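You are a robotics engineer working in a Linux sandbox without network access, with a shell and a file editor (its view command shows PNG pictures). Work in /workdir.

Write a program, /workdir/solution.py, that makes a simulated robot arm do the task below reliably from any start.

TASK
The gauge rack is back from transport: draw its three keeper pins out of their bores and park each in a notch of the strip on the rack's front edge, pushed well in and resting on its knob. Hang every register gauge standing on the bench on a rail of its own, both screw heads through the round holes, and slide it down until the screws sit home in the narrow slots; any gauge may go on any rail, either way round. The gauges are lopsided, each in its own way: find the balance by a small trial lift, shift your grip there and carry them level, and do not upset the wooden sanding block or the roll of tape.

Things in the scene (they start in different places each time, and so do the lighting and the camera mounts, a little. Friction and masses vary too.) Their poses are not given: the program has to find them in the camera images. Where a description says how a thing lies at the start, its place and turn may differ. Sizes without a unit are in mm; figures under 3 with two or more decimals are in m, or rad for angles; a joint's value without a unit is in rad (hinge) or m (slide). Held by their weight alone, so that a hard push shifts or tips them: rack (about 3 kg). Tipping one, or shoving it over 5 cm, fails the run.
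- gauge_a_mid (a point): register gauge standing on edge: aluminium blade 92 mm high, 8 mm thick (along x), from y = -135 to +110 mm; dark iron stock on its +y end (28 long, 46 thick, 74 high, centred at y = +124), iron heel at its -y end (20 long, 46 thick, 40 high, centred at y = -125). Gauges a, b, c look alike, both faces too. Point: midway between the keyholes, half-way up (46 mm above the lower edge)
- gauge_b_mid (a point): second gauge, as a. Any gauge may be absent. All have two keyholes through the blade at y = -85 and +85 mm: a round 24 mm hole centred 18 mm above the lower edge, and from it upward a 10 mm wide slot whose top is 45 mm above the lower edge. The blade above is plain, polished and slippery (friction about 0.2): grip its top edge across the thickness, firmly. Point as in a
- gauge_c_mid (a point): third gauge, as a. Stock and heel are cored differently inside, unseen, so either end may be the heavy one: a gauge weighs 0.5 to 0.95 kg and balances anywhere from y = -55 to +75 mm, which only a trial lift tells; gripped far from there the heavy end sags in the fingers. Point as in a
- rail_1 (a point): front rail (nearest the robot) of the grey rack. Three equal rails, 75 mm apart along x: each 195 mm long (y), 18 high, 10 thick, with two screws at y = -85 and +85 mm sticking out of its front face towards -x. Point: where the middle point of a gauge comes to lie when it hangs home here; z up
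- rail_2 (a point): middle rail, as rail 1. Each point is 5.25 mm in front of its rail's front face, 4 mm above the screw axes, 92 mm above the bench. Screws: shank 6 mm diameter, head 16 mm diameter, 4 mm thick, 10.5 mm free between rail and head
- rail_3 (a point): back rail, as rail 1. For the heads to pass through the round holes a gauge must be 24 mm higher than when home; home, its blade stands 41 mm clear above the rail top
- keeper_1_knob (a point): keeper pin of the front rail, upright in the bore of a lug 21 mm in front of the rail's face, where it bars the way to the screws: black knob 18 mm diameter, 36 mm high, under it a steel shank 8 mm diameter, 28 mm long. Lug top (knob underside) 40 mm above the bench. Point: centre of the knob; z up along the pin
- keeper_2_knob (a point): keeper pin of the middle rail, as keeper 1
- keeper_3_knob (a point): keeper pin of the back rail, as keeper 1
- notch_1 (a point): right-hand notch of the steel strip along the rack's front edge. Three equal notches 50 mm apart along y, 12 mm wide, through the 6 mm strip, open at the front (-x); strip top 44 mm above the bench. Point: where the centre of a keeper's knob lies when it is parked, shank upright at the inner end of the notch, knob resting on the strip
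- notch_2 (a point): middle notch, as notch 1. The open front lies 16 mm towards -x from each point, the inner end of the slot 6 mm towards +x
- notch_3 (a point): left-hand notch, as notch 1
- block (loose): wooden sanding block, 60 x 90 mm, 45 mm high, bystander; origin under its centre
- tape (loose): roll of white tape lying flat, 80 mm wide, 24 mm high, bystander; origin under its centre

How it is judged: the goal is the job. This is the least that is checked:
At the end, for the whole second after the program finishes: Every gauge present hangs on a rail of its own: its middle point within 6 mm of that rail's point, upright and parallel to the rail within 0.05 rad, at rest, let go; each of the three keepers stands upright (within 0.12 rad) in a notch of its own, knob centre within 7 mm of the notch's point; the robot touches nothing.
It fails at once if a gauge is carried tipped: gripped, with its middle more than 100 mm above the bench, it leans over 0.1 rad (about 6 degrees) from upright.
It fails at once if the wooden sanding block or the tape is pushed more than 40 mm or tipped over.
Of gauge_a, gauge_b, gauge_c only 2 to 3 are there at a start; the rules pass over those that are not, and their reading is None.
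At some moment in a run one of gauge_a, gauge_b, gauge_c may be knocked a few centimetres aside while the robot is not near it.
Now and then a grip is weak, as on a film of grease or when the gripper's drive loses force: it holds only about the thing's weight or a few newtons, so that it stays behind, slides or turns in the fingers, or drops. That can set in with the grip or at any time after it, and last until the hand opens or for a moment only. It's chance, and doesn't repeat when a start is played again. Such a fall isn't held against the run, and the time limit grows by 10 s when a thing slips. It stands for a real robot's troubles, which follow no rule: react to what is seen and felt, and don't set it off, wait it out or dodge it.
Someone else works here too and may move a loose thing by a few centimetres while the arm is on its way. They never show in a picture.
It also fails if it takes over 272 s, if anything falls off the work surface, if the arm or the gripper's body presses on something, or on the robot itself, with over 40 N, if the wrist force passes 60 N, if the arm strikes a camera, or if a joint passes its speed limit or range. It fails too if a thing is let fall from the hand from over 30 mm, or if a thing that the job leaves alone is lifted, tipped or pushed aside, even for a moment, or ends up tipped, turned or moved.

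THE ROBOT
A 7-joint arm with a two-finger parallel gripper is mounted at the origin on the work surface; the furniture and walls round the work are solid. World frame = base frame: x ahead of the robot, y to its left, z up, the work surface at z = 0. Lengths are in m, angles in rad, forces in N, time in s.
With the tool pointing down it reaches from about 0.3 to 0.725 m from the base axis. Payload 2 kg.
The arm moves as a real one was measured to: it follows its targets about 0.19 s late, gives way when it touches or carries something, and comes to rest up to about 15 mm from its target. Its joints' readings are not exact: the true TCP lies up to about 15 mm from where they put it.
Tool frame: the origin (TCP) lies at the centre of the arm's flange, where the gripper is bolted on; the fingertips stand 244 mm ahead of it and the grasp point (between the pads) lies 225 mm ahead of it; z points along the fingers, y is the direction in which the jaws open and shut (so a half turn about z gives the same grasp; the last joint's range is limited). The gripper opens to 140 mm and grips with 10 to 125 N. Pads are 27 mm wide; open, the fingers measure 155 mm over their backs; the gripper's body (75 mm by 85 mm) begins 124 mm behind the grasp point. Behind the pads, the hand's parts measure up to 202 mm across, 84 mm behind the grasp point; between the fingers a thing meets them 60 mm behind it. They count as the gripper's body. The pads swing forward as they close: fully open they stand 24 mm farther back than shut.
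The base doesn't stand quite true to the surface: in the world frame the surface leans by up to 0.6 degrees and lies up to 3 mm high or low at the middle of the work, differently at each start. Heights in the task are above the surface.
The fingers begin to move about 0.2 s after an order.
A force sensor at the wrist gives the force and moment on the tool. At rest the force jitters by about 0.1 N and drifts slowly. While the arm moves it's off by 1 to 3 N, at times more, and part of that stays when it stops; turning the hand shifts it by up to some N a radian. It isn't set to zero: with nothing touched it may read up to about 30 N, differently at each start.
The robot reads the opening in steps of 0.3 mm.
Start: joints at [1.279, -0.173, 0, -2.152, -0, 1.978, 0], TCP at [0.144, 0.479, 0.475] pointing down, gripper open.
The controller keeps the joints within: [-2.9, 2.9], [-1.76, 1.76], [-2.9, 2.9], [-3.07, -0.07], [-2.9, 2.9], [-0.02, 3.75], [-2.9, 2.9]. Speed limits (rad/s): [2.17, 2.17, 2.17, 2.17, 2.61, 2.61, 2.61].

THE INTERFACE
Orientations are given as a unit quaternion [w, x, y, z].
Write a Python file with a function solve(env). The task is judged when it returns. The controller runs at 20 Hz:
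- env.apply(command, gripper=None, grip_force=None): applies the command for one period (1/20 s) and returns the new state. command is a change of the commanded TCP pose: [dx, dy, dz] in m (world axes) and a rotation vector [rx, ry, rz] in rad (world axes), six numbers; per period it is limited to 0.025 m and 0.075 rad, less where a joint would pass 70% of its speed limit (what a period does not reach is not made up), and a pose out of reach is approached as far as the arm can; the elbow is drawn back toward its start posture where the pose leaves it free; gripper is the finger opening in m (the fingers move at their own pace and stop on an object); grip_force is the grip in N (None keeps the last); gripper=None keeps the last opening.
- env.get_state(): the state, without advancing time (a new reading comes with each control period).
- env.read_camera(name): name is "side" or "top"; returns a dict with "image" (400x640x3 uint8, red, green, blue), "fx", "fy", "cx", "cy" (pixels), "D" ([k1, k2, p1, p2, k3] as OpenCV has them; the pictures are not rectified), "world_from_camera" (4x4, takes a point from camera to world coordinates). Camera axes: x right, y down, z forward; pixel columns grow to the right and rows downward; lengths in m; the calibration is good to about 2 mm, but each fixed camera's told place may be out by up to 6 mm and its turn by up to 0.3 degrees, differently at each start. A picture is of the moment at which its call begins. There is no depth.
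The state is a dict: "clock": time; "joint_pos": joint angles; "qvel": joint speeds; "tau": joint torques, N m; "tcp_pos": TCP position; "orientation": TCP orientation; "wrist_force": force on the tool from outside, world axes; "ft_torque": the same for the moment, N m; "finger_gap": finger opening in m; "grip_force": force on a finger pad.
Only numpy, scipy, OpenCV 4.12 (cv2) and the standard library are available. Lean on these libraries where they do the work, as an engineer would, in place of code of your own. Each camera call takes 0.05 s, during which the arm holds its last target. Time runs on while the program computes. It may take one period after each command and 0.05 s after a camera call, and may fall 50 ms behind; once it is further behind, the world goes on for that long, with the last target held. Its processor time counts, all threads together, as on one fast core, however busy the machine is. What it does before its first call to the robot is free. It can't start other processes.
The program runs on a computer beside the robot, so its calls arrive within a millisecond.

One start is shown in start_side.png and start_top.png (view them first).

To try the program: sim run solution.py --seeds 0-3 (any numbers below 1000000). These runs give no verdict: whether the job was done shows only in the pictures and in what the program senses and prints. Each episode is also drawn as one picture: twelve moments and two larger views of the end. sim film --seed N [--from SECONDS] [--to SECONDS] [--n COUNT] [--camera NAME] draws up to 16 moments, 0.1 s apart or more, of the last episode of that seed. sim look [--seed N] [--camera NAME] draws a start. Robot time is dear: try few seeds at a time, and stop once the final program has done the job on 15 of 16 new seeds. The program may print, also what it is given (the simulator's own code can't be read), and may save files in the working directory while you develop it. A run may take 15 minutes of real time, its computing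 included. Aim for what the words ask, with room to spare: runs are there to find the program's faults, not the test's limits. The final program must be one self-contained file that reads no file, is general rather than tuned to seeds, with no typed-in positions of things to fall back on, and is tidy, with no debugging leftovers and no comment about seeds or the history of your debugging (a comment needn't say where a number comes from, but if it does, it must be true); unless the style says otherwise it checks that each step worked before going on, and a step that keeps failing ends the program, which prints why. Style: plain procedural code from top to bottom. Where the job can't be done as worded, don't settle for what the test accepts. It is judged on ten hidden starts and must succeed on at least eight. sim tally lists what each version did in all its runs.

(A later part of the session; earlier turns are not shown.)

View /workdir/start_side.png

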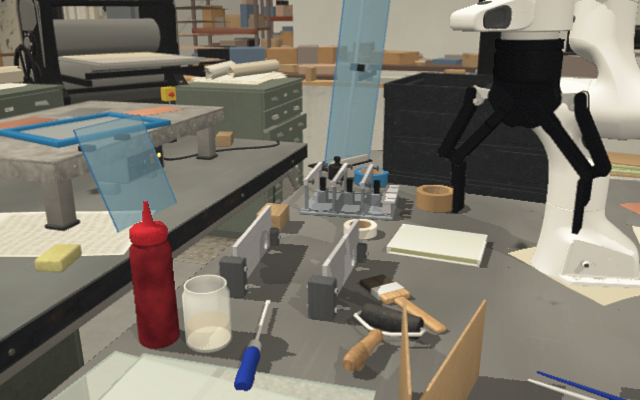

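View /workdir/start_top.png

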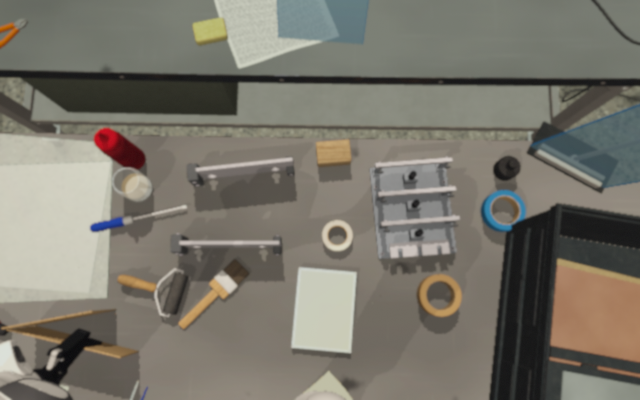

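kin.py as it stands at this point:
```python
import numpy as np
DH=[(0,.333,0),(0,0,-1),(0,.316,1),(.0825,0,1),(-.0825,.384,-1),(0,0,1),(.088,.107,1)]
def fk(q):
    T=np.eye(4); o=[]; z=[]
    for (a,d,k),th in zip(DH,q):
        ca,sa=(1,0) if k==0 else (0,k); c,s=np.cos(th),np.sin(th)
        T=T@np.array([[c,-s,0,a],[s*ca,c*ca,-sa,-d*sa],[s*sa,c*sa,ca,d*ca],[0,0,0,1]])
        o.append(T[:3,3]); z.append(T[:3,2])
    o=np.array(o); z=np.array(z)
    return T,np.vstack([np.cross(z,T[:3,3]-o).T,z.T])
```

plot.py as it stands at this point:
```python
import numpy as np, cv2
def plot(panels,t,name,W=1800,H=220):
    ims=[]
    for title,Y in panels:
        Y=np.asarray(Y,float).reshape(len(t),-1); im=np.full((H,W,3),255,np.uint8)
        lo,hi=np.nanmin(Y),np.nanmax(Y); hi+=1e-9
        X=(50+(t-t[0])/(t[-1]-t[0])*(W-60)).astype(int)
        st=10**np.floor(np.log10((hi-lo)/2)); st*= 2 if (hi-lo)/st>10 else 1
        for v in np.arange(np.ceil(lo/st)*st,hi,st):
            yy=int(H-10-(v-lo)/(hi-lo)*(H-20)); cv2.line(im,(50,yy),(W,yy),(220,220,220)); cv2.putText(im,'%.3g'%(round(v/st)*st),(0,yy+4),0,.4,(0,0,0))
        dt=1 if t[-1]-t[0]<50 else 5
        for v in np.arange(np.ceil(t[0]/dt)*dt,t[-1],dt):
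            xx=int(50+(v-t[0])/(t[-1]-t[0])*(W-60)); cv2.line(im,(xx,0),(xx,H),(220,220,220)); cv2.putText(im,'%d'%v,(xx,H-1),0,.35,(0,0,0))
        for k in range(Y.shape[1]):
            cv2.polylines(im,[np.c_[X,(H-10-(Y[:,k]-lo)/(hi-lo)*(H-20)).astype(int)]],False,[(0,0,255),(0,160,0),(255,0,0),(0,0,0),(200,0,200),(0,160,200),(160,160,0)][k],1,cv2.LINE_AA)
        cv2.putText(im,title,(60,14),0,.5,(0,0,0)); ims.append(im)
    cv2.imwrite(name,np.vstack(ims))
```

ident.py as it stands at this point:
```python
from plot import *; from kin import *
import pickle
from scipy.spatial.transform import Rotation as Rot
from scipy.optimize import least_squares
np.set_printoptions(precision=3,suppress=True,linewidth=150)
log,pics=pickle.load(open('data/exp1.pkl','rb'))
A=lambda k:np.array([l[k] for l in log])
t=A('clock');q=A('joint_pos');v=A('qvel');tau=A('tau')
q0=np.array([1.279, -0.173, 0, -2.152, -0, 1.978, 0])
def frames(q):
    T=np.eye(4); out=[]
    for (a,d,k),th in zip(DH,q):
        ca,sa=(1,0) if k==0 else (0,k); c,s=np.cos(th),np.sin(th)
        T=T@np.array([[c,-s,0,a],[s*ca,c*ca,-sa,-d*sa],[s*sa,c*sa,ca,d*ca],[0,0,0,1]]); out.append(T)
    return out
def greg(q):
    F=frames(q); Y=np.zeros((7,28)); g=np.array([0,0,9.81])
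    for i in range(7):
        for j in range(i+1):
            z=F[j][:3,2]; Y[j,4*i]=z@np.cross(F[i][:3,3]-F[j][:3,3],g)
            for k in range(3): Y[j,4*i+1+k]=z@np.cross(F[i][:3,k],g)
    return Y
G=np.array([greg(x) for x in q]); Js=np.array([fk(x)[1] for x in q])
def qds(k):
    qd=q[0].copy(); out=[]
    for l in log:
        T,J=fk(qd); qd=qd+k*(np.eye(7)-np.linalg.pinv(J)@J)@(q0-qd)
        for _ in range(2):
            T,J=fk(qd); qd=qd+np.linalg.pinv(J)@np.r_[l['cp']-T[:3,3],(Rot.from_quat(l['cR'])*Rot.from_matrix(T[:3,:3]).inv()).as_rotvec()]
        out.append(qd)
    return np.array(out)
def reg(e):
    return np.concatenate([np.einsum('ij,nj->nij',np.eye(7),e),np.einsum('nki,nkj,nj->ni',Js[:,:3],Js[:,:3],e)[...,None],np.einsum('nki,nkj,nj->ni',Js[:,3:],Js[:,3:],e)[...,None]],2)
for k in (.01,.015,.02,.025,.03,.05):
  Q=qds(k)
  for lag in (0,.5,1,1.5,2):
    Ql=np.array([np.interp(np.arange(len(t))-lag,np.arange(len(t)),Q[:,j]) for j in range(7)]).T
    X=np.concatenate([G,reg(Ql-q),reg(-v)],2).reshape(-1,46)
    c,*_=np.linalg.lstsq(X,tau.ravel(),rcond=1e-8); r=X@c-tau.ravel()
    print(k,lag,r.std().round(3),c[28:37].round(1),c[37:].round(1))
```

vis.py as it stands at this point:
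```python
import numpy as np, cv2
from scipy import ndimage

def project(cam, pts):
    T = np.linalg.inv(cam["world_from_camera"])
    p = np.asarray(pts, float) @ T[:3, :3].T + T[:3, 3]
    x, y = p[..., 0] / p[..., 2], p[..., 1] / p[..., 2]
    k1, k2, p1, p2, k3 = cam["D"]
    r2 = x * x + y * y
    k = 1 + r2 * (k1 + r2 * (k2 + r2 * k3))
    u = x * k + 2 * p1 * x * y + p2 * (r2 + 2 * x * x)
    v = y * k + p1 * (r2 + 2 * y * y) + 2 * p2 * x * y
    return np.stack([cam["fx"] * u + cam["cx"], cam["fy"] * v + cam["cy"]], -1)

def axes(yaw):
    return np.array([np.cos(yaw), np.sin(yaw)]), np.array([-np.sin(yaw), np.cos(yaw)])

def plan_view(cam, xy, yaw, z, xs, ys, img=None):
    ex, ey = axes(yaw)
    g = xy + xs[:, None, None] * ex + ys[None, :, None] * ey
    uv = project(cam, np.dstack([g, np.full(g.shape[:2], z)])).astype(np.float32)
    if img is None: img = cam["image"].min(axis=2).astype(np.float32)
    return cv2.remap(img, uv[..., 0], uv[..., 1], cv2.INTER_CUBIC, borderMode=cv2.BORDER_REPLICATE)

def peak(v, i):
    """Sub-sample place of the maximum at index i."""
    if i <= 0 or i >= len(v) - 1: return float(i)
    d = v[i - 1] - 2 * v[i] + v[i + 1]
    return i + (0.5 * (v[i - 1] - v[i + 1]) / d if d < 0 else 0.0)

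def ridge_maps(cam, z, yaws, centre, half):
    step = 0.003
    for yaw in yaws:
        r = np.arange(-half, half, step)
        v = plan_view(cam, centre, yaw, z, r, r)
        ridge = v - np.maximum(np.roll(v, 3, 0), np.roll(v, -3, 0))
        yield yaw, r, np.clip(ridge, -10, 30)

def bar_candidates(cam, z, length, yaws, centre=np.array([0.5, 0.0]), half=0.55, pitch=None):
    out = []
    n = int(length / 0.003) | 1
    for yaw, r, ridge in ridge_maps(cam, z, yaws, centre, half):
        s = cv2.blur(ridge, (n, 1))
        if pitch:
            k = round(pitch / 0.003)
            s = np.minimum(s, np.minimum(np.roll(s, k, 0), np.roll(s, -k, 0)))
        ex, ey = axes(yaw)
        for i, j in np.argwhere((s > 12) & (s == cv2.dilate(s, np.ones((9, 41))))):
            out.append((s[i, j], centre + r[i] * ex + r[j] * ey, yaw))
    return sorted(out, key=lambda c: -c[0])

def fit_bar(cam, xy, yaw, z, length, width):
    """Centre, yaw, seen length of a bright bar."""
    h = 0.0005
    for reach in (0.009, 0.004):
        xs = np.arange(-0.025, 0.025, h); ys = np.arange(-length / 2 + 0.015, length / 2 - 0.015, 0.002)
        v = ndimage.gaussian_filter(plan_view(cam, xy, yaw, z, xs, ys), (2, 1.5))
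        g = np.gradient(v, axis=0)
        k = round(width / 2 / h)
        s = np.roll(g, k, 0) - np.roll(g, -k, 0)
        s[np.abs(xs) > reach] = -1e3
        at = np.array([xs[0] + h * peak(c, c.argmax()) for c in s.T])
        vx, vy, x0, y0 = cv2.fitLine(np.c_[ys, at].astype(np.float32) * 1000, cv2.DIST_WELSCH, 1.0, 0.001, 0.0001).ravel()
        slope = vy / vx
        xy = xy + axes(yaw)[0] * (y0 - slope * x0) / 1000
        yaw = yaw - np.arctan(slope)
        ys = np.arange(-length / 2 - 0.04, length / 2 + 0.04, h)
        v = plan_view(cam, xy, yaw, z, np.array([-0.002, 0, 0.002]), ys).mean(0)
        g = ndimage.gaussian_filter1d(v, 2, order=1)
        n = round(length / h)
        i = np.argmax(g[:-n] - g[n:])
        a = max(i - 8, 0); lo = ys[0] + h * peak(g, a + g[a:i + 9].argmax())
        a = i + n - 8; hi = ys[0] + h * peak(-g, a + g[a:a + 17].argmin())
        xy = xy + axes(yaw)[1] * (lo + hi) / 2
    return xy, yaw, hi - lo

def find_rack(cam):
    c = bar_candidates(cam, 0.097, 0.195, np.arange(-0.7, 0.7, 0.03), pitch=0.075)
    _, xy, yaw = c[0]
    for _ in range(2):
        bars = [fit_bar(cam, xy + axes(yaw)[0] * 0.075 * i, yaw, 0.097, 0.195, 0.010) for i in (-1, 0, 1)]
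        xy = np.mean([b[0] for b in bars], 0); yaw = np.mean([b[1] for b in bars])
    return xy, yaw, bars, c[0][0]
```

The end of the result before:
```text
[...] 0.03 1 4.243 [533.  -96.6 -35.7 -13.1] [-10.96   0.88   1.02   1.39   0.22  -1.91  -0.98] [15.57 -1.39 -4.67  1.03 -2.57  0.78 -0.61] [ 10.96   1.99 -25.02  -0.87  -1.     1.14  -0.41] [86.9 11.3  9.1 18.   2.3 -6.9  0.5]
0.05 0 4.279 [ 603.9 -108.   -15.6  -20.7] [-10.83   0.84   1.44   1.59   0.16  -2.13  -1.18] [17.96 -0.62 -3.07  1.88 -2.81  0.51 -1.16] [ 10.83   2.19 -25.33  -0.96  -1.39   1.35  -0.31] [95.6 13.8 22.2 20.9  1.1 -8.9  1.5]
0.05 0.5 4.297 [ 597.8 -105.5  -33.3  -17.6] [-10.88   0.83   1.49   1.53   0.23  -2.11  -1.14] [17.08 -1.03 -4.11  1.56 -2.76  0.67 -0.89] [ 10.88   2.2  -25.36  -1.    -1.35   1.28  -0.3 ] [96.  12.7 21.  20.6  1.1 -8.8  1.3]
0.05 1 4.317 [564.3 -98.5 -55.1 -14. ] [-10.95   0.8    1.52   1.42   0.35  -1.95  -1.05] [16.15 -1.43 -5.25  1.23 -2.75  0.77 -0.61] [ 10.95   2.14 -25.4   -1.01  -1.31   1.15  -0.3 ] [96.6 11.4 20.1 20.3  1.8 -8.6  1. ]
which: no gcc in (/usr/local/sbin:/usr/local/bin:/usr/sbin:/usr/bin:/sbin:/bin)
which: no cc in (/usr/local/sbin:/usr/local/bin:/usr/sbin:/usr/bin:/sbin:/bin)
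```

```bash
cd /workdir; python3 - <<'E'
src=open('ident.py').read().split('for k in (.01')[0]; exec(src)
Kq=np.array([40,30,50,25,35,25,10.])
dt=.05; a=np.gradient(v,dt,axis=0); free=(t<34)&(t>6.5)|(t>37)
Q=qds(.02)
for lag in (0,.5,1,1.5,2):
    Ql=np.array([np.interp(np.arange(len(t))-lag,np.arange(len(t)),Q[:,j]) for j in range(7)]).T
    E=reg(Ql-q);V=reg(-v); X=[];y=[]
    for n,j in enumerate((1,3,5)):
        m=(np.abs(v[:,j])>.008)&free
        S=np.zeros((m.sum(),12)); S[:,n]=-np.sign(v[m,j]); S[:,3+n]=-a[m,j]; S[:,6+n]=-1; S[:,9+n]=-v[m,j]
        X.append(np.c_[E[m,j,7:],V[m,j,7:],S]); y.append(-Kq[j]*E[m,j,j])
    X=np.vstack(X);y=np.concatenate(y); c,*_=np.linalg.lstsq(X,y,rcond=None)
    print(lag,(X@c-y).std().round(3),c[:4].round(1),c[4:7],c[7:10],c[10:13],c[13:])
print(np.c_[t,q[:,[0,2,4]],Q[:,[0,2,4]]][:340:12])
E
```

```text
0 0.289 [-89.7   5.7 -44.1  -1.7] [0.461 0.326 0.891] [-0.748 -0.137  0.243] [ 0.041  0.253 -0.136] [ 4.913 11.144  2.631]
0.5 0.289 [-90.2   5.7 -42.1  -1.9] [0.461 0.328 0.894] [-0.877 -0.23   0.129] [ 0.038  0.255 -0.137] [ 4.124 10.51   1.999]
1 0.289 [-90.7   5.8 -40.1  -2.2] [0.46  0.33  0.896] [-1.007 -0.322  0.015] [ 0.036  0.258 -0.138] [3.343 9.872 1.368]
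1.5 0.289 [-91.3   5.8 -38.1  -2.5] [0.459 0.332 0.899] [-1.115 -0.4   -0.08 ] [ 0.033  0.26  -0.138] [2.534 9.22  0.717]
2 0.289 [-91.8   5.9 -36.   -2.8] [0.459 0.334 0.901] [-1.223 -0.477 -0.175] [ 0.031  0.262 -0.138] [1.731 8.565 0.066]
[[ 0.05   1.279 -0.     0.     1.278 -0.001 -0.   ]
 [ 0.65   1.227 -0.067 -0.006  1.187 -0.123 -0.034]
 [ 1.25   1.035 -0.26  -0.06   1.028 -0.364 -0.091]
 [ 1.85   0.837 -0.389 -0.063  0.926 -0.523 -0.038]
 [ 2.45   0.743 -0.354 -0.04   0.908 -0.518 -0.03 ]
 [ 3.05   0.675 -0.287 -0.036  0.897 -0.508 -0.03 ]
 [ 3.75   0.617 -0.23  -0.033  0.886 -0.504 -0.032]
 [ 4.35   0.512 -0.234 -0.033  0.806 -0.589 -0.08 ]
 [ 4.95   0.325 -0.333 -0.033  0.689 -0.779 -0.092]
 [ 5.55   0.11  -0.415 -0.016  0.529 -0.92   0.093]
 [ 6.15  -0.063 -0.403  0.042  0.349 -0.854  0.185]
 [ 6.75  -0.142 -0.324  0.043  0.292 -0.791  0.164]
 [ 7.35  -0.204 -0.26   0.043  0.252 -0.748  0.151]
 [ 8.05  -0.253 -0.209  0.043  0.221 -0.714  0.15 ]
 [ 8.65  -0.289 -0.167  0.043  0.192 -0.684  0.155]
 [ 9.25  -0.318 -0.134  0.043  0.167 -0.657  0.16 ]
 [ 9.85  -0.34  -0.108  0.041  0.146 -0.634  0.161]
 [10.45  -0.358 -0.088  0.037  0.132 -0.619  0.155]
 [11.05  -0.375 -0.074  0.033  0.128 -0.614  0.142]
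 [11.65  -0.389 -0.064  0.03   0.129 -0.615  0.131]
 [12.25  -0.401 -0.055  0.027  0.135 -0.622  0.121]
 [12.85  -0.41  -0.048  0.025  0.141 -0.628  0.119]
 [13.45  -0.415 -0.04   0.024  0.15  -0.631  0.116]
 [14.05  -0.415 -0.03   0.023  0.164 -0.634  0.111]
 [14.65  -0.415 -0.021  0.022  0.178 -0.638  0.106]
 [15.25  -0.415 -0.013  0.021  0.191 -0.642  0.102]
 [15.85  -0.415 -0.012  0.021  0.196 -0.649  0.104]
 [16.45  -0.419 -0.012  0.02   0.191 -0.655  0.112]
 [17.05  -0.427 -0.012  0.019  0.182 -0.657  0.118]]
```

```bash
cd /workdir; cat > id2.py <<'E'
src=open('ident.py').read().split('for k in (.01')[0]; exec(src)
idx=[1,3,5]
E=np.array([np.linalg.pinv(J)@np.r_[l['cp']-l['tcp_pos'],(Rot.from_quat(l['cR'])*Rot.from_quat(l['orientation'],scalar_first=True).inv()).as_rotvec()] for J,l in zip(Js,log)])
Q=(q+E)[:,idx]; Jp=Js[:,:3][:,:,idx]; Jr=Js[:,3:][:,:,idx]
PP=np.einsum('nki,nkj->nij',Jp,Jp); RR=np.einsum('nki,nkj->nij',Jr,Jr)
Fx=A('wrist_force')-A('wrist_force')[665]; Mx=A('ft_torque')-A('ft_torque')[665]; c=(t>34)&(t<37)
ext=(np.einsum('nki,nk->ni',Jp,Fx)+np.einsum('nki,nk->ni',Jr,Mx))*c[:,None]
M0=np.array([[2.0,-.85,-.1],[-.85,1.0,.13],[-.1,.13,.15]])
def sim(p,i0=135):
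    Kq=p[:3];Dq=p[3:6];Kx,Kr,Dx,Dr=p[6:10];F=p[10:13];b=p[13:16];lag=p[16];M=M0*p[17]
    x=q[i0,idx].copy();w=np.zeros(3);out=[];h=.025
    tt=np.arange(i0+1,len(t),.5)
    Ql=np.array([np.interp(tt-lag,np.arange(len(t)),Q[:,j]) for j in range(3)]).T
    for n,ti in enumerate(tt):
        i=int(ti);K=np.diag(Kq)+Kx*PP[i]+Kr*RR[i];D=np.diag(Dq)+Dx*PP[i]+Dr*RR[i]
        if c[i] and n%2==1: x=q[i,idx].copy()
        Aa=(M/h+D).tolist(); r=(K@(Ql[n]-x)+b+M@w/h).tolist(); w=w.tolist()
        for _ in range(4):
            for j in range(3):
                u=r[j]-sum(Aa[j][k]*w[k] for k in range(3) if k!=j); w[j]=(u-max(-F[j],min(F[j],u)))/Aa[j][j]
        w=np.array(w);x=x+w*h
        if n%2==1: out.append(x)
    return np.array(out)-q[i0+1:,idx]
def res(p):
    r=sim(p); st=(t>34.1)&(t<36.9); i=np.where(st)[0]
    return np.r_[r[:535].ravel()*1e3,(p[:3]-[30,25,25])*.5,(p[17]-1)*3]
p0=np.array([30,25,25,6,5,2,400,15,37,2,1,1,.7,0,0,0,.5,1.])
r=least_squares(res,p0,x_scale=np.abs(p0)+.3,diff_step=1e-2,max_nfev=25); print(r.x,r.fun.std())
E
time python3 id2.py
```

```text
[ 29.77   24.397  27.651   4.816   7.996   2.15  376.486  17.363  29.397   1.171   1.052   0.787   0.919   0.564  -0.061   0.105   2.      0.955] 0.28522994899149645

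real	0m43.137s
user	0m47.219s
sys	0m0.139s
```

```bash
cd /workdir; cat > sur.py <<'E'
import numpy as np
from kin import fk
from scipy.spatial.transform import Rotation as Rot
Kq=np.array([40,30,50,25,35,25,10.]);Dq=np.array([4,6,5,6,3,2,1.]);Kx=np.array([400]*3+[15]*3);Dx=np.array([33]*3+[1.6]*3)
M=np.diag([1.6,2,1.5,1,.12,.15,.1]);M[0,2]=M[2,0]=1.35;M[1,3]=M[3,1]=-.85;M[3,5]=M[5,3]=.13;M[1,5]=M[5,1]=-.1
F0=np.array([.8,1.05,.8,.8,.9,.9,.4])
class Env:
    def __init__(s,seed,q=None):
        r=np.random.default_rng(seed); s.q=np.array([-.42,.19,0,-2.1,0,2.29,-1.9]); s.w=np.zeros(7); s.qd=s.q.copy(); s.h=[s.qd.copy()]*5
        s.F=F0*r.uniform(.75,1.3,7); s.b=r.normal(0,.3,7)*F0
        T,J=fk(s.q); s.cp=T[:3,3].copy(); s.cR=T[:3,:3].copy()
    def apply(s,c):
        s.cp=s.cp+c[:3]; s.cR=Rot.from_rotvec(c[3:]).as_matrix()@s.cR
        T,J=fk(s.qd); dq=np.linalg.pinv(J)@np.r_[s.cp-T[:3,3],Rot.from_matrix(s.cR@T[:3,:3].T).as_rotvec()]
        new=s.qd+dq; s.h+=[(s.qd+new)/2,new]; s.qd=new
        T,J=fk(s.q); K=np.diag(Kq)+J.T*Kx@J; D=np.diag(Dq)+J.T*Dx@J; h=.025; A=M/h+D; Al=A.tolist()
        for n in (-6,-5):
            r=(K@(s.h[n]-s.q)+s.b+M@s.w/h).tolist(); w=s.w.tolist()
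            for _ in range(8):
                for j in range(7):
                    a=Al[j]; u=r[j]-(a[0]*w[0]+a[1]*w[1]+a[2]*w[2]+a[3]*w[3]+a[4]*w[4]+a[5]*w[5]+a[6]*w[6])+a[j]*w[j]; w[j]=(u-max(-s.F[j],min(s.F[j],u)))/a[j]
            s.w=np.array(w); s.q=s.q+s.w*h
        return s.q
def run(P,seed):
    al,eps,ki,sat,kp,ff,lagn,kd=P
    env=Env(seed); r=np.random.default_rng(seed+50); T,J=fk(env.q); L=np.array([0,0,.225])
    p=T[:3,3]+T[:3,:3]@L; R0=T[:3,:3].copy(); refs=[];mark=[]
    for d,dur,hold in (([.05,.05,.03],1.2,1),([0,0,-.06],1.2,1),([.002,-.003,0],.2,1),([.02,0,0],1.2,.5),([0,-.02,0],1.2,.5),([0,0,-.025],1.5,.5),([-.075,0,.03],1.2,1),([0,.002,.002],.2,1)):
        n=int(dur*20); u=np.arange(1,n+1)/n; u=u*u*(3-2*u); refs+=list(p+u[:,None]*d); p=p+d; refs+=[p]*int(hold*20); mark.append(len(refs)-1)
    I=np.zeros(7); cp=env.cp.copy(); cR=env.cR.copy(); err=[]; q=env.q; eo=np.zeros(7)
    for i,ref in enumerate(refs):
        T,J=fk(q); R=T[:3,:3]; g=T[:3,3]+R@L; k=max(i-lagn,0); k0=int(k); dref=refs[k0]+(k-k0)*(refs[min(k0+1,i)]-refs[k0])
        er=Rot.from_matrix(R0@R.T).as_rotvec(); e=np.r_[dref-g-np.cross(er,R@L),er]; Ji=np.linalg.pinv(J)
        eq=Ji@e; vq=Ji@np.r_[(ref-refs[max(i-1,0)])*20,0,0,0]
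        I+=ki*F0*np.clip(eq/sat,-1,1)*.05
        u=I+al*F0*np.tanh((eq+kd*(eq-eo))/eps+vq*ff); eo=eq
        K=np.diag(Kq)+J.T*Kx@J; off=np.linalg.solve(Ji.T@K@Ji,Ji.T@u)+kp*e
        nR=Rot.from_rotvec(off[3:]).as_matrix()@R0; np_=ref-R0@L+off[:3]
        q=env.apply(np.r_[np_-cp,Rot.from_matrix(nR@cR.T).as_rotvec()]); cp,cR=np_,nR
        err.append(np.r_[dref-g,er]*1e3)
    return np.array(err),mark
def cost(P):
    c=0
    for seed in range(3):
        e,m=run(P,seed); n=np.linalg.norm(e*[1,1,1,.15,.15,.15],axis=1); c+=n[30:].mean()+np.mean([n[k-4:k+1].mean() for k in m])
    return c/3
if __name__=='__main__':
    from multiprocessing import Pool
    from plot import plot
    np.set_printoptions(precision=4,suppress=True,linewidth=150)
    rng=np.random.default_rng(0); mu=np.log([.7,.002,1,.003,.3,100,4,.5]); sd=np.array([.3,.7,.7,.7,.8,.8,.15,1])
    with Pool(4) as pool:
        for it in range(8):
            X=mu+sd*rng.normal(size=(32,8)); c=np.array(pool.map(cost,np.exp(X))); b=np.argsort(c)[:8]; mu=X[b].mean(0); sd=.6*sd+.4*X[b].std(0); print(c[b[0]],np.exp(mu))
    print(cost([0,1,0,1,0,0,4,0]))
    pan=[]
    for s in (3,4,5):
        e,m=run(np.exp(mu),s); pan+=[('pos',e[:,:3]),('rot',e[:,3:])]
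    plot(pan,np.arange(len(e))*.05,'m0.png',H=170)
E
export OMP_NUM_THREADS=1 OPENBLAS_NUM_THREADS=1; time python3 sur.py
```

View /workdir/m0.png

```text
2.6564020992785053 [  0.8132   0.0017   0.8253   0.0027   0.3055 134.5448   4.2932   0.7768]
1.9338621900240531 [  0.9579   0.0017   0.7619   0.0034   0.5043 151.1522   4.237    0.6419]
2.013690580710113 [  0.9073   0.0012   0.662    0.004    0.5158 188.9      4.6554   0.6522]
1.7431384218533357 [  0.9113   0.0009   0.697    0.0042   0.4243 184.7982   4.6522   0.7215]
1.7474144228594908 [  0.9061   0.0009   0.5814   0.0054   0.4853 223.1735   4.7159   0.952 ]
1.6701182161366657 [  0.9572   0.0011   0.6785   0.0036   0.5199 262.0191   4.9185   1.1093]
1.5776459302928216 [  0.9607   0.001    0.5722   0.0026   0.5337 296.1033   4.873    0.9484]
1.6096820218081838 [  0.9046   0.0007   0.6924   0.0025   0.4683 342.6667   4.6774   1.1984]
18.003105186315455

real	3m12.446s
user	11m29.257s
sys	0m0.316s
```

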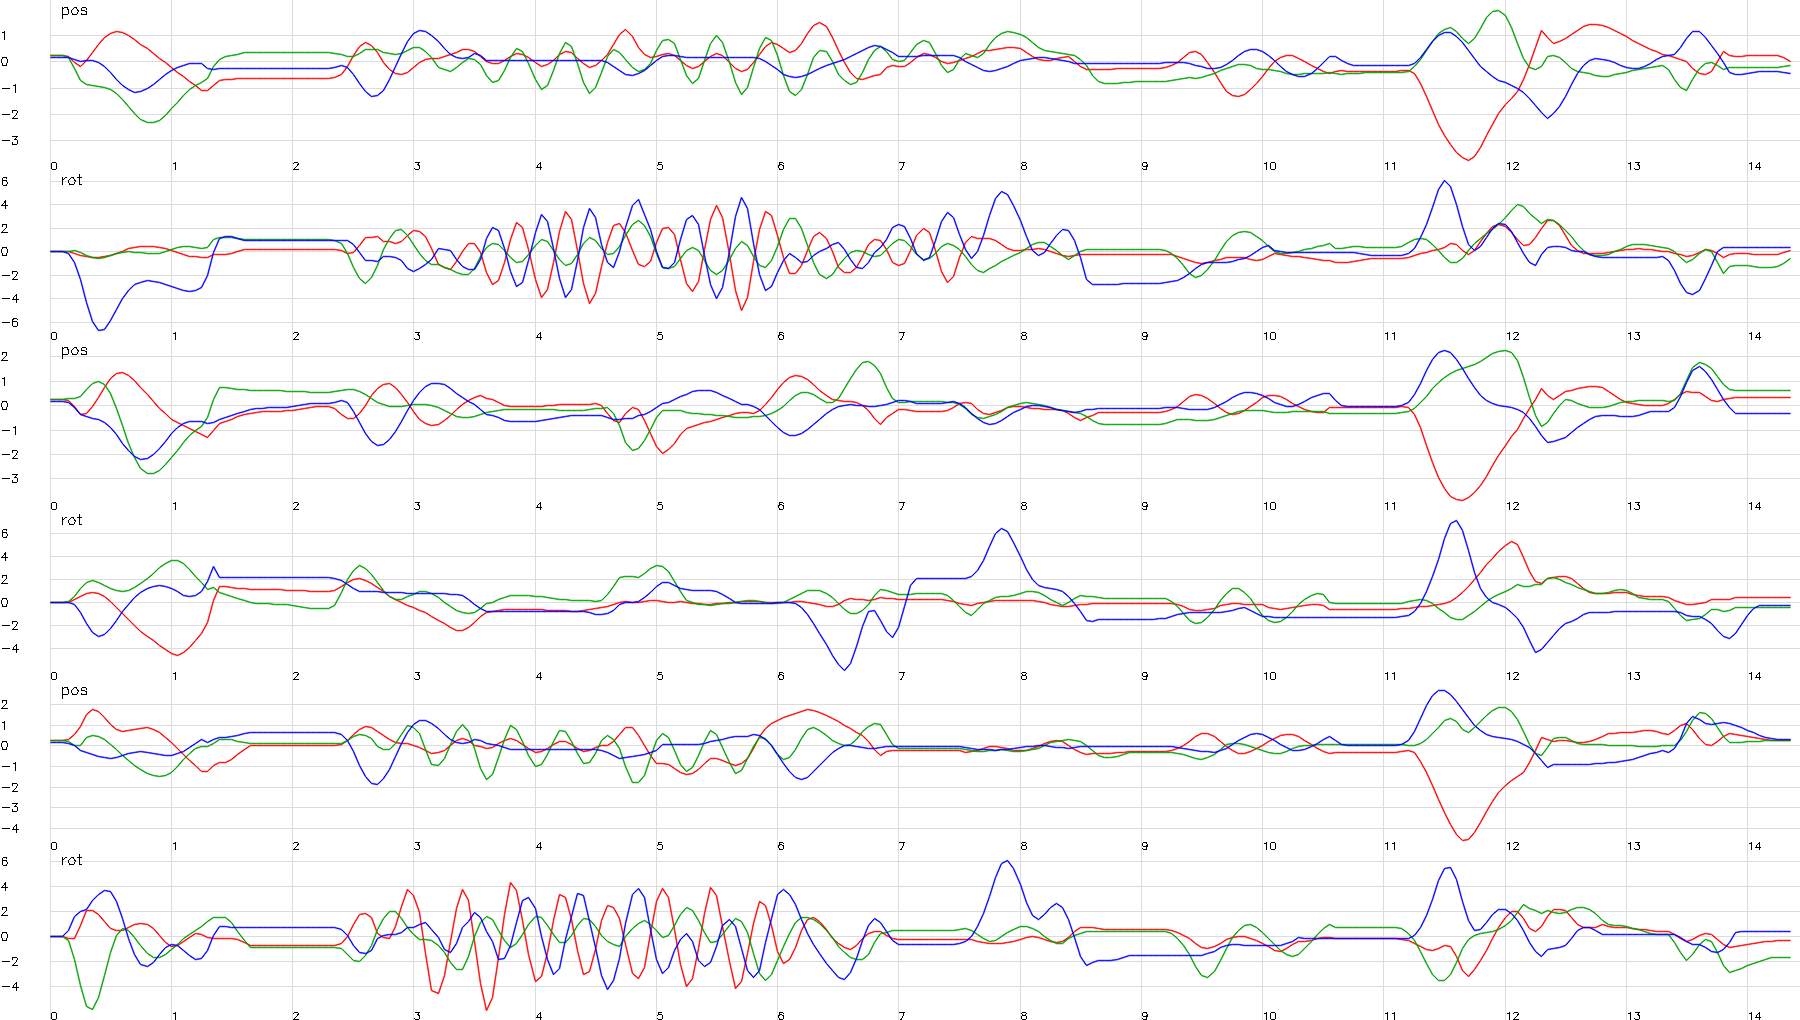

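```bash
cd /workdir; python3 - <<'E'
s=open('vis.py').read()
a=s.index('def ridge_maps'); b=s.index('def fit_bar')
s=s[:a]+'''def bar_candidates(cam, z, length, yaws, pitch=0.0):
    """Bright bars at height z within reach, best first, as (score, xy, yaw)."""
    step, centre = 0.003, np.array([0.52, 0.0])
    r = np.arange(-180, 181) * step
    view = plan_view(cam, centre, 0.0, z, r, r)
    size, shift, found = (len(r), len(r)), round(pitch / step), []
    for yaw in yaws:
        v = cv2.warpAffine(view, cv2.getRotationMatrix2D((180, 180), -np.degrees(yaw), 1), size)
        ridge = np.clip(v - np.maximum(np.roll(v, 3, 0), np.roll(v, -3, 0)), -10, 30)
        score = cv2.blur(ridge, (int(length / step) | 1, 1))
        score = np.minimum(score, np.minimum(np.roll(score, shift, 0), np.roll(score, -shift, 0)))
        count, _, _, spots = cv2.connectedComponentsWithStats((score > 19).astype(np.uint8))
        ex, ey = axes(yaw)
        for j, i in spots[1:].round().astype(int):
            xy = centre + r[i] * ex + r[j] * ey
            if xy[0] > 0.25 and np.linalg.norm(xy) < 0.78:
                found.append((score[i, j], xy, yaw))
    return sorted(found, key=lambda c: -c[0])

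'''+s[b:]+'''
def outline_strength(cam, xy, yaw, y0, y1, z):
    """How sharply the picture changes across the outline of a 46 mm wide top face."""
    img = cam["image"].astype(np.float32)
    h = 0.001
    xs, ys = np.arange(-0.030, 0.0305, h), np.arange(y0 - 0.007, y1 + 0.0075, h)
    v = plan_view(cam, xy, yaw, z, xs, ys, img)
    wide = (np.abs(xs) > 0.009) & (np.abs(xs) < 0.021)
    total = []
    for p in (v[:, 10:-10].mean(1), v[wide].mean(0)):
        g = np.linalg.norm(np.gradient(p, axis=0), axis=1)
        total += [g[5:10].max(), g[-10:-5].max()]
    return np.sqrt(total).sum()
'''
open('vis.py','w').write(s)
E
python3 - <<'E'
from vis import *
import pickle,time
np.set_printoptions(precision=3,suppress=True)
ims=[]
for s in range(20):
    d=pickle.load(open(f'data/start_{s}.pkl','rb')); cam=d['top']
    t=time.process_time(); xy,yaw,bars,sc=find_rack(cam); t1=time.process_time()
    c=bar_candidates(cam,.092,.245,np.arange(-np.pi/2,np.pi/2,.04))
    keep=[];out=[]
    for k in c:
        if any(abs((k[1]-o[1])@axes(o[2])[0])<.025 and np.linalg.norm(k[1]-o[1])<.13 for o in keep) or np.linalg.norm(k[1]-xy)<.14: continue
        keep.append(k); p,a,L=fit_bar(cam,k[1],k[2],.092,.245,.008)
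        sc=[]
        for aa in (a,a+np.pi):
            m=p+axes(aa)[1]*.0125
            sc.append((outline_strength(cam,m,aa,.110,.138,.074),outline_strength(cam,m,aa,-.135,-.115,.040)))
        sc=np.array(sc); aa=a+np.pi*sc.sum(1).argmax()
        out.append((round(float(k[0])),p.round(2).tolist(),round(L*1e3),sc.round(1).tolist()))
        ims.append(cv2.resize(plan_view(cam,p,aa,.08,np.arange(-.04,.04,.001),np.arange(-.18,.18,.001),cam['image']),None,fx=1,fy=1))
    print(s,xy,round(t1-t,2),round(time.process_time()-t1,2),out)
while len(ims)%5: ims.append(ims[0]*0)
cv2.imwrite('m0.png',np.vstack([np.hstack(ims[i:i+5]) for i in range(0,len(ims),5)])[...,::-1])
E
```

View /workdir/m0.png

```text
0 [ 0.557 -0.262] 0.99 1.37 [(30, [0.42, 0.22], 250, [[11.699999809265137, 11.699999809265137], [5.599999904632568, 8.899999618530273]]), (30, [0.63, 0.19], 250, [[10.300000190734863, 12.0], [6.300000190734863, 7.900000095367432]]), (29, [0.54, 0.19], 249, [[11.0, 13.0], [4.599999904632568, 10.300000190734863]]), (21, [0.52, 0.37], 245, [[5.099999904632568, 3.700000047683716], [4.0, 4.900000095367432]]), (20, [0.23, -0.48], 244, [[2.200000047683716, 7.0], [3.5999999046325684, 6.5]])]
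1 [ 0.585 -0.278] 1.05 1.36 [(30, [0.59, 0.12], 245, [[10.0, 10.5], [3.799999952316284, 7.599999904632568]]), (30, [0.56, 0.27], 246, [[3.9000000953674316, 10.899999618530273], [10.199999809265137, 12.600000381469727]]), (29, [0.41, 0.12], 247, [[4.599999904632568, 10.899999618530273], [12.300000190734863, 10.899999618530273]]), (19, [0.51, 0.38], 235, [[6.800000190734863, 6.0], [2.9000000953674316, 5.400000095367432]])]
2 [ 0.599 -0.242] 1.03 1.47 [(30, [0.43, 0.2], 249, [[10.800000190734863, 12.5], [13.300000190734863, 9.0]]), (30, [0.66, 0.22], 250, [[5.400000095367432, 13.399999618530273], [10.199999809265137, 12.199999809265137]]), (30, [0.54, 0.19], 248, [[11.0, 11.100000381469727], [4.5, 6.900000095367432]]), (19, [0.28, -0.49], 247, [[2.5999999046325684, 6.5], [4.800000190734863, 7.5]]), (19, [0.51, 0.37], 242, [[8.699999809265137, 8.899999618530273], [3.9000000953674316, 3.200000047683716]])]
3 [ 0.604 -0.254] 1.11 1.43 [(30, [0.42, 0.22], 248, [[11.699999809265137, 12.600000381469727], [7.0, 7.5]]), (30, [0.55, 0.18], 247, [[2.0, 4.699999809265137], [13.0, 11.899999618530273]]), (23, [0.34, -0.47], 243, [[2.4000000953674316, 5.0], [7.099999904632568, 4.699999809265137]]), (19, [0.36, -0.51], 240, [[4.900000095367432, 6.699999809265137], [7.199999809265137, 7.800000190734863]]), (19, [0.51, 0.36], 245, [[5.199999809265137, 2.200000047683716], [7.199999809265137, 5.0]])]
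4 [ 0.56  -0.249] 1.04 1.46 [(30, [0.54, 0.16], 247, [[2.0, 6.199999809265137], [11.699999809265137, 12.199999809265137]]), (29, [0.63, 0.28], 247, [[3.200000047683716, 13.100000381469727], [11.5, 12.899999618530273]]), (25, [0.22, -0.48], 243, [[2.5, 7.400000095367432], [4.699999809265137, 6.800000190734863]]), (20, [0.36, -0.46], 249, [[1.899999976158142, 9.600000381469727], [7.400000095367432, 5.0]]), (19, [0.51, 0.37], 241, [[6.5, 9.0], [9.300000190734863, 4.300000190734863]])]
5 [ 0.569 -0.241] 1.05 1.45 [(30, [0.62, 0.19], 247, [[2.799999952316284, 11.600000381469727], [11.899999618530273, 13.199999809265137]]), (30, [0.42, 0.22], 249, [[13.300000190734863, 14.300000190734863], [6.5, 9.100000381469727]]), (30, [0.54, 0.16], 248, [[11.699999809265137, 10.899999618530273], [4.599999904632568, 7.599999904632568]]), (20, [0.37, -0.46], 249, [[2.5999999046325684, 9.5], [7.900000095367432, 5.0]]), (20, [0.35, -0.5], 243, [[5.300000190734863, 7.300000190734863], [7.400000095367432, 8.199999809265137]])]
6 [ 0.592 -0.181] 0.98 1.24 [(30, [0.55, 0.26], 248, [[11.399999618530273, 11.399999618530273], [5.0, 7.300000190734863]]), (30, [0.56, 0.1], 248, [[1.899999976158142, 3.9000000953674316], [11.5, 12.699999809265137]]), (19, [0.51, 0.37], 240, [[6.0, 8.600000381469727], [5.199999809265137, 4.5]])]
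7 [ 0.57  -0.216] 1.06 1.34 [(30, [0.51, 0.14], 248, [[4.5, 7.199999809265137], [12.0, 11.300000190734863]]), (30, [0.54, 0.27], 249, [[11.800000190734863, 12.399999618530273], [4.0, 10.600000381469727]]), (21, [0.51, 0.37], 241, [[6.699999809265137, 8.399999618530273], [7.5, 4.699999809265137]]), (19, [0.37, -0.46], 251, [[2.700000047683716, 8.899999618530273], [6.400000095367432, 5.0]])]
8 [ 0.546 -0.246] 1.03 1.49 [(30, [0.64, 0.23], 250, [[12.899999618530273, 11.899999618530273], [4.5, 10.5]]), (30, [0.43, 0.2], 250, [[12.600000381469727, 13.800000190734863], [8.0, 10.5]]), (30, [0.52, 0.19], 249, [[11.899999618530273, 13.0], [3.9000000953674316, 9.800000190734863]]), (22, [0.51, 0.36], 241, [[5.300000190734863, 4.599999904632568], [6.300000190734863, 4.599999904632568]]), (22, [0.34, -0.46], 239, [[2.799999952316284, 6.800000190734863], [7.800000190734863, 4.5]])]
9 [ 0.562 -0.263] 1.06 1.38 [(30, [0.45, 0.32], 247, [[2.5, 5.199999809265137], [11.5, 12.199999809265137]]), (30, [0.54, 0.19], 247, [[12.600000381469727, 12.399999618530273], [5.199999809265137, 5.800000190734863]]), (30, [0.61, 0.09], 247, [[12.0, 10.399999618530273], [4.300000190734863, 6.800000190734863]]), (23, [0.52, 0.36], 248, [[5.300000190734863, 4.0], [4.900000095367432, 5.400000095367432]])]
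10 [ 0.543 -0.175] 1.04 1.38 [(30, [0.65, 0.25], 249, [[9.899999618530273, 9.800000190734863], [3.4000000953674316, 5.300000190734863]]), (30, [0.43, 0.23], 249, [[10.199999809265137, 10.899999618530273], [5.300000190734863, 5.900000095367432]]), (30, [0.49, 0.13], 248, [[2.200000047683716, 7.699999809265137], [9.600000381469727, 10.300000190734863]]), (20, [0.51, 0.37], 241, [[6.0, 2.299999952316284], [1.7999999523162842, 4.5]]), (19, [0.37, -0.46], 250, [[2.200000047683716, 8.800000190734863], [7.300000190734863, 4.900000095367432]])]
11 [ 0.549 -0.263] 1.07 1.48 [(30, [0.53, 0.2], 246, [[10.199999809265137, 11.800000190734863], [5.099999904632568, 6.0]]), (30, [0.41, 0.17], 247, [[11.5, 11.100000381469727], [5.400000095367432, 6.099999904632568]]), (29, [0.64, 0.21], 246, [[2.200000047683716, 10.800000190734863], [11.5, 11.0]]), (20, [0.28, -0.49], 247, [[2.5999999046325684, 6.300000190734863], [4.0, 6.800000190734863]])]
12 [ 0.551 -0.254] 1.02 1.58 [(30, [0.45, 0.28], 247, [[2.0, 4.900000095367432], [12.399999618530273, 13.0]]), (30, [0.54, 0.12], 247, [[2.799999952316284, 7.599999904632568], [11.5, 12.199999809265137]]), (30, [0.6, 0.28], 248, [[4.199999809265137, 7.800000190734863], [12.100000381469727, 11.899999618530273]]), (23, [0.36, -0.5], 242, [[4.699999809265137, 7.300000190734863], [7.199999809265137, 8.199999809265137]]), (22, [0.34, -0.46], 240, [[2.700000047683716, 6.099999904632568], [7.5, 5.0]]), (20, [0.51, 0.37], 239, [[7.099999904632568, 3.5], [4.099999904632568, 5.300000190734863]])]
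13 [ 0.58  -0.227] 1.12 1.45 [(30, [0.62, 0.17], 248, [[10.100000381469727, 12.199999809265137], [3.0999999046325684, 7.400000095367432]]), (30, [0.45, 0.23], 249, [[1.7000000476837158, 4.800000190734863], [10.699999809265137, 10.899999618530273]]), (29, [0.55, 0.12], 248, [[10.399999618530273, 10.0], [3.9000000953674316, 6.400000095367432]]), (22, [0.23, -0.48], 247, [[2.299999952316284, 6.599999904632568], [4.199999809265137, 6.599999904632568]]), (20, [0.52, 0.36], 252, [[3.4000000953674316, 7.300000190734863], [7.400000095367432, 4.400000095367432]])]
14 [ 0.563 -0.245] 1.1 1.58 [(30, [0.43, 0.25], 247, [[2.4000000953674316, 5.5], [11.899999618530273, 12.100000381469727]]), (30, [0.64, 0.29], 247, [[12.0, 12.100000381469727], [2.200000047683716, 7.800000190734863]]), (30, [0.52, 0.17], 247, [[11.699999809265137, 12.600000381469727], [4.099999904632568, 8.800000190734863]]), (21, [0.36, -0.5], 239, [[4.800000190734863, 8.300000190734863], [7.400000095367432, 8.199999809265137]]), (20, [0.37, -0.46], 249, [[2.700000047683716, 8.600000381469727], [8.100000381469727, 5.099999904632568]])]
15 [ 0.575 -0.258] 1.1 1.41 [(30, [0.43, 0.22], 248, [[2.299999952316284, 7.0], [11.0, 11.699999809265137]]), (30, [0.55, 0.11], 248, [[11.699999809265137, 12.0], [3.9000000953674316, 6.5]]), (22, [0.28, -0.48], 247, [[2.799999952316284, 6.0], [4.5, 6.300000190734863]]), (20, [0.51, 0.37], 247, [[4.0, 4.599999904632568], [6.400000095367432, 5.0]])]
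16 [ 0.551 -0.257] 1.08 1.59 [(30, [0.53, 0.25], 248, [[14.0, 12.0], [8.399999618530273, 9.399999618530273]]), (30, [0.51, 0.14], 249, [[14.0, 12.300000190734863], [7.199999809265137, 8.0]]), (30, [0.65, 0.15], 247, [[4.699999809265137, 10.699999809265137], [11.800000190734863, 11.800000190734863]]), (22, [0.37, -0.47], 240, [[3.299999952316284, 10.399999618530273], [7.300000190734863, 4.900000095367432]]), (19, [0.36, -0.51], 238, [[4.900000095367432, 8.699999809265137], [7.5, 7.800000190734863]]), (19, [0.51, 0.36], 242, [[6.800000190734863, 10.899999618530273], [8.899999618530273, 4.300000190734863]])]
17 [ 0.594 -0.159] 1.09 1.26 [(30, [0.53, 0.08], 248, [[12.0, 11.199999809265137], [5.0, 8.600000381469727]]), (30, [0.56, 0.22], 248, [[11.399999618530273, 11.300000190734863], [7.199999809265137, 7.599999904632568]]), (30, [0.44, 0.35], 248, [[2.0999999046325684, 6.099999904632568], [10.100000381469727, 11.100000381469727]]), (20, [0.5, 0.37], 244, [[4.300000190734863, 2.9000000953674316], [7.599999904632568, 4.599999904632568]])]
18 [ 0.593 -0.252] 1.08 1.47 [(30, [0.43, 0.24], 248, [[11.600000381469727, 11.699999809265137], [7.800000190734863, 8.199999809265137]]), (30, [0.64, 0.3], 247, [[6.300000190734863, 7.800000190734863], [11.199999809265137, 12.5]]), (30, [0.54, 0.18], 246, [[2.4000000953674316, 9.199999809265137], [11.300000190734863, 11.5]]), (20, [0.51, 0.37], 246, [[6.199999809265137, 7.199999809265137], [6.800000190734863, 5.099999904632568]]), (19, [0.34, -0.45], 241, [[2.299999952316284, 5.300000190734863], [6.800000190734863, 4.900000095367432]])]
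19 [ 0.552 -0.263] 1.03 1.72 [(30, [0.53, 0.24], 248, [[10.5, 12.199999809265137], [4.099999904632568, 9.100000381469727]]), (29, [0.64, 0.19], 249, [[10.399999618530273, 12.0], [3.4000000953674316, 8.100000381469727]]), (29, [0.43, 0.18], 247, [[10.100000381469727, 11.699999809265137], [4.0, 6.300000190734863]]), (22, [0.32, -0.45], 245, [[2.299999952316284, 4.5], [4.300000190734863, 5.0]]), (20, [0.51, 0.37], 244, [[6.099999904632568, 4.300000190734863], [7.0, 4.699999809265137]]), (20, [0.36, -0.49], 246, [[4.800000190734863, 6.199999809265137], [6.5, 8.300000190734863]])]
```

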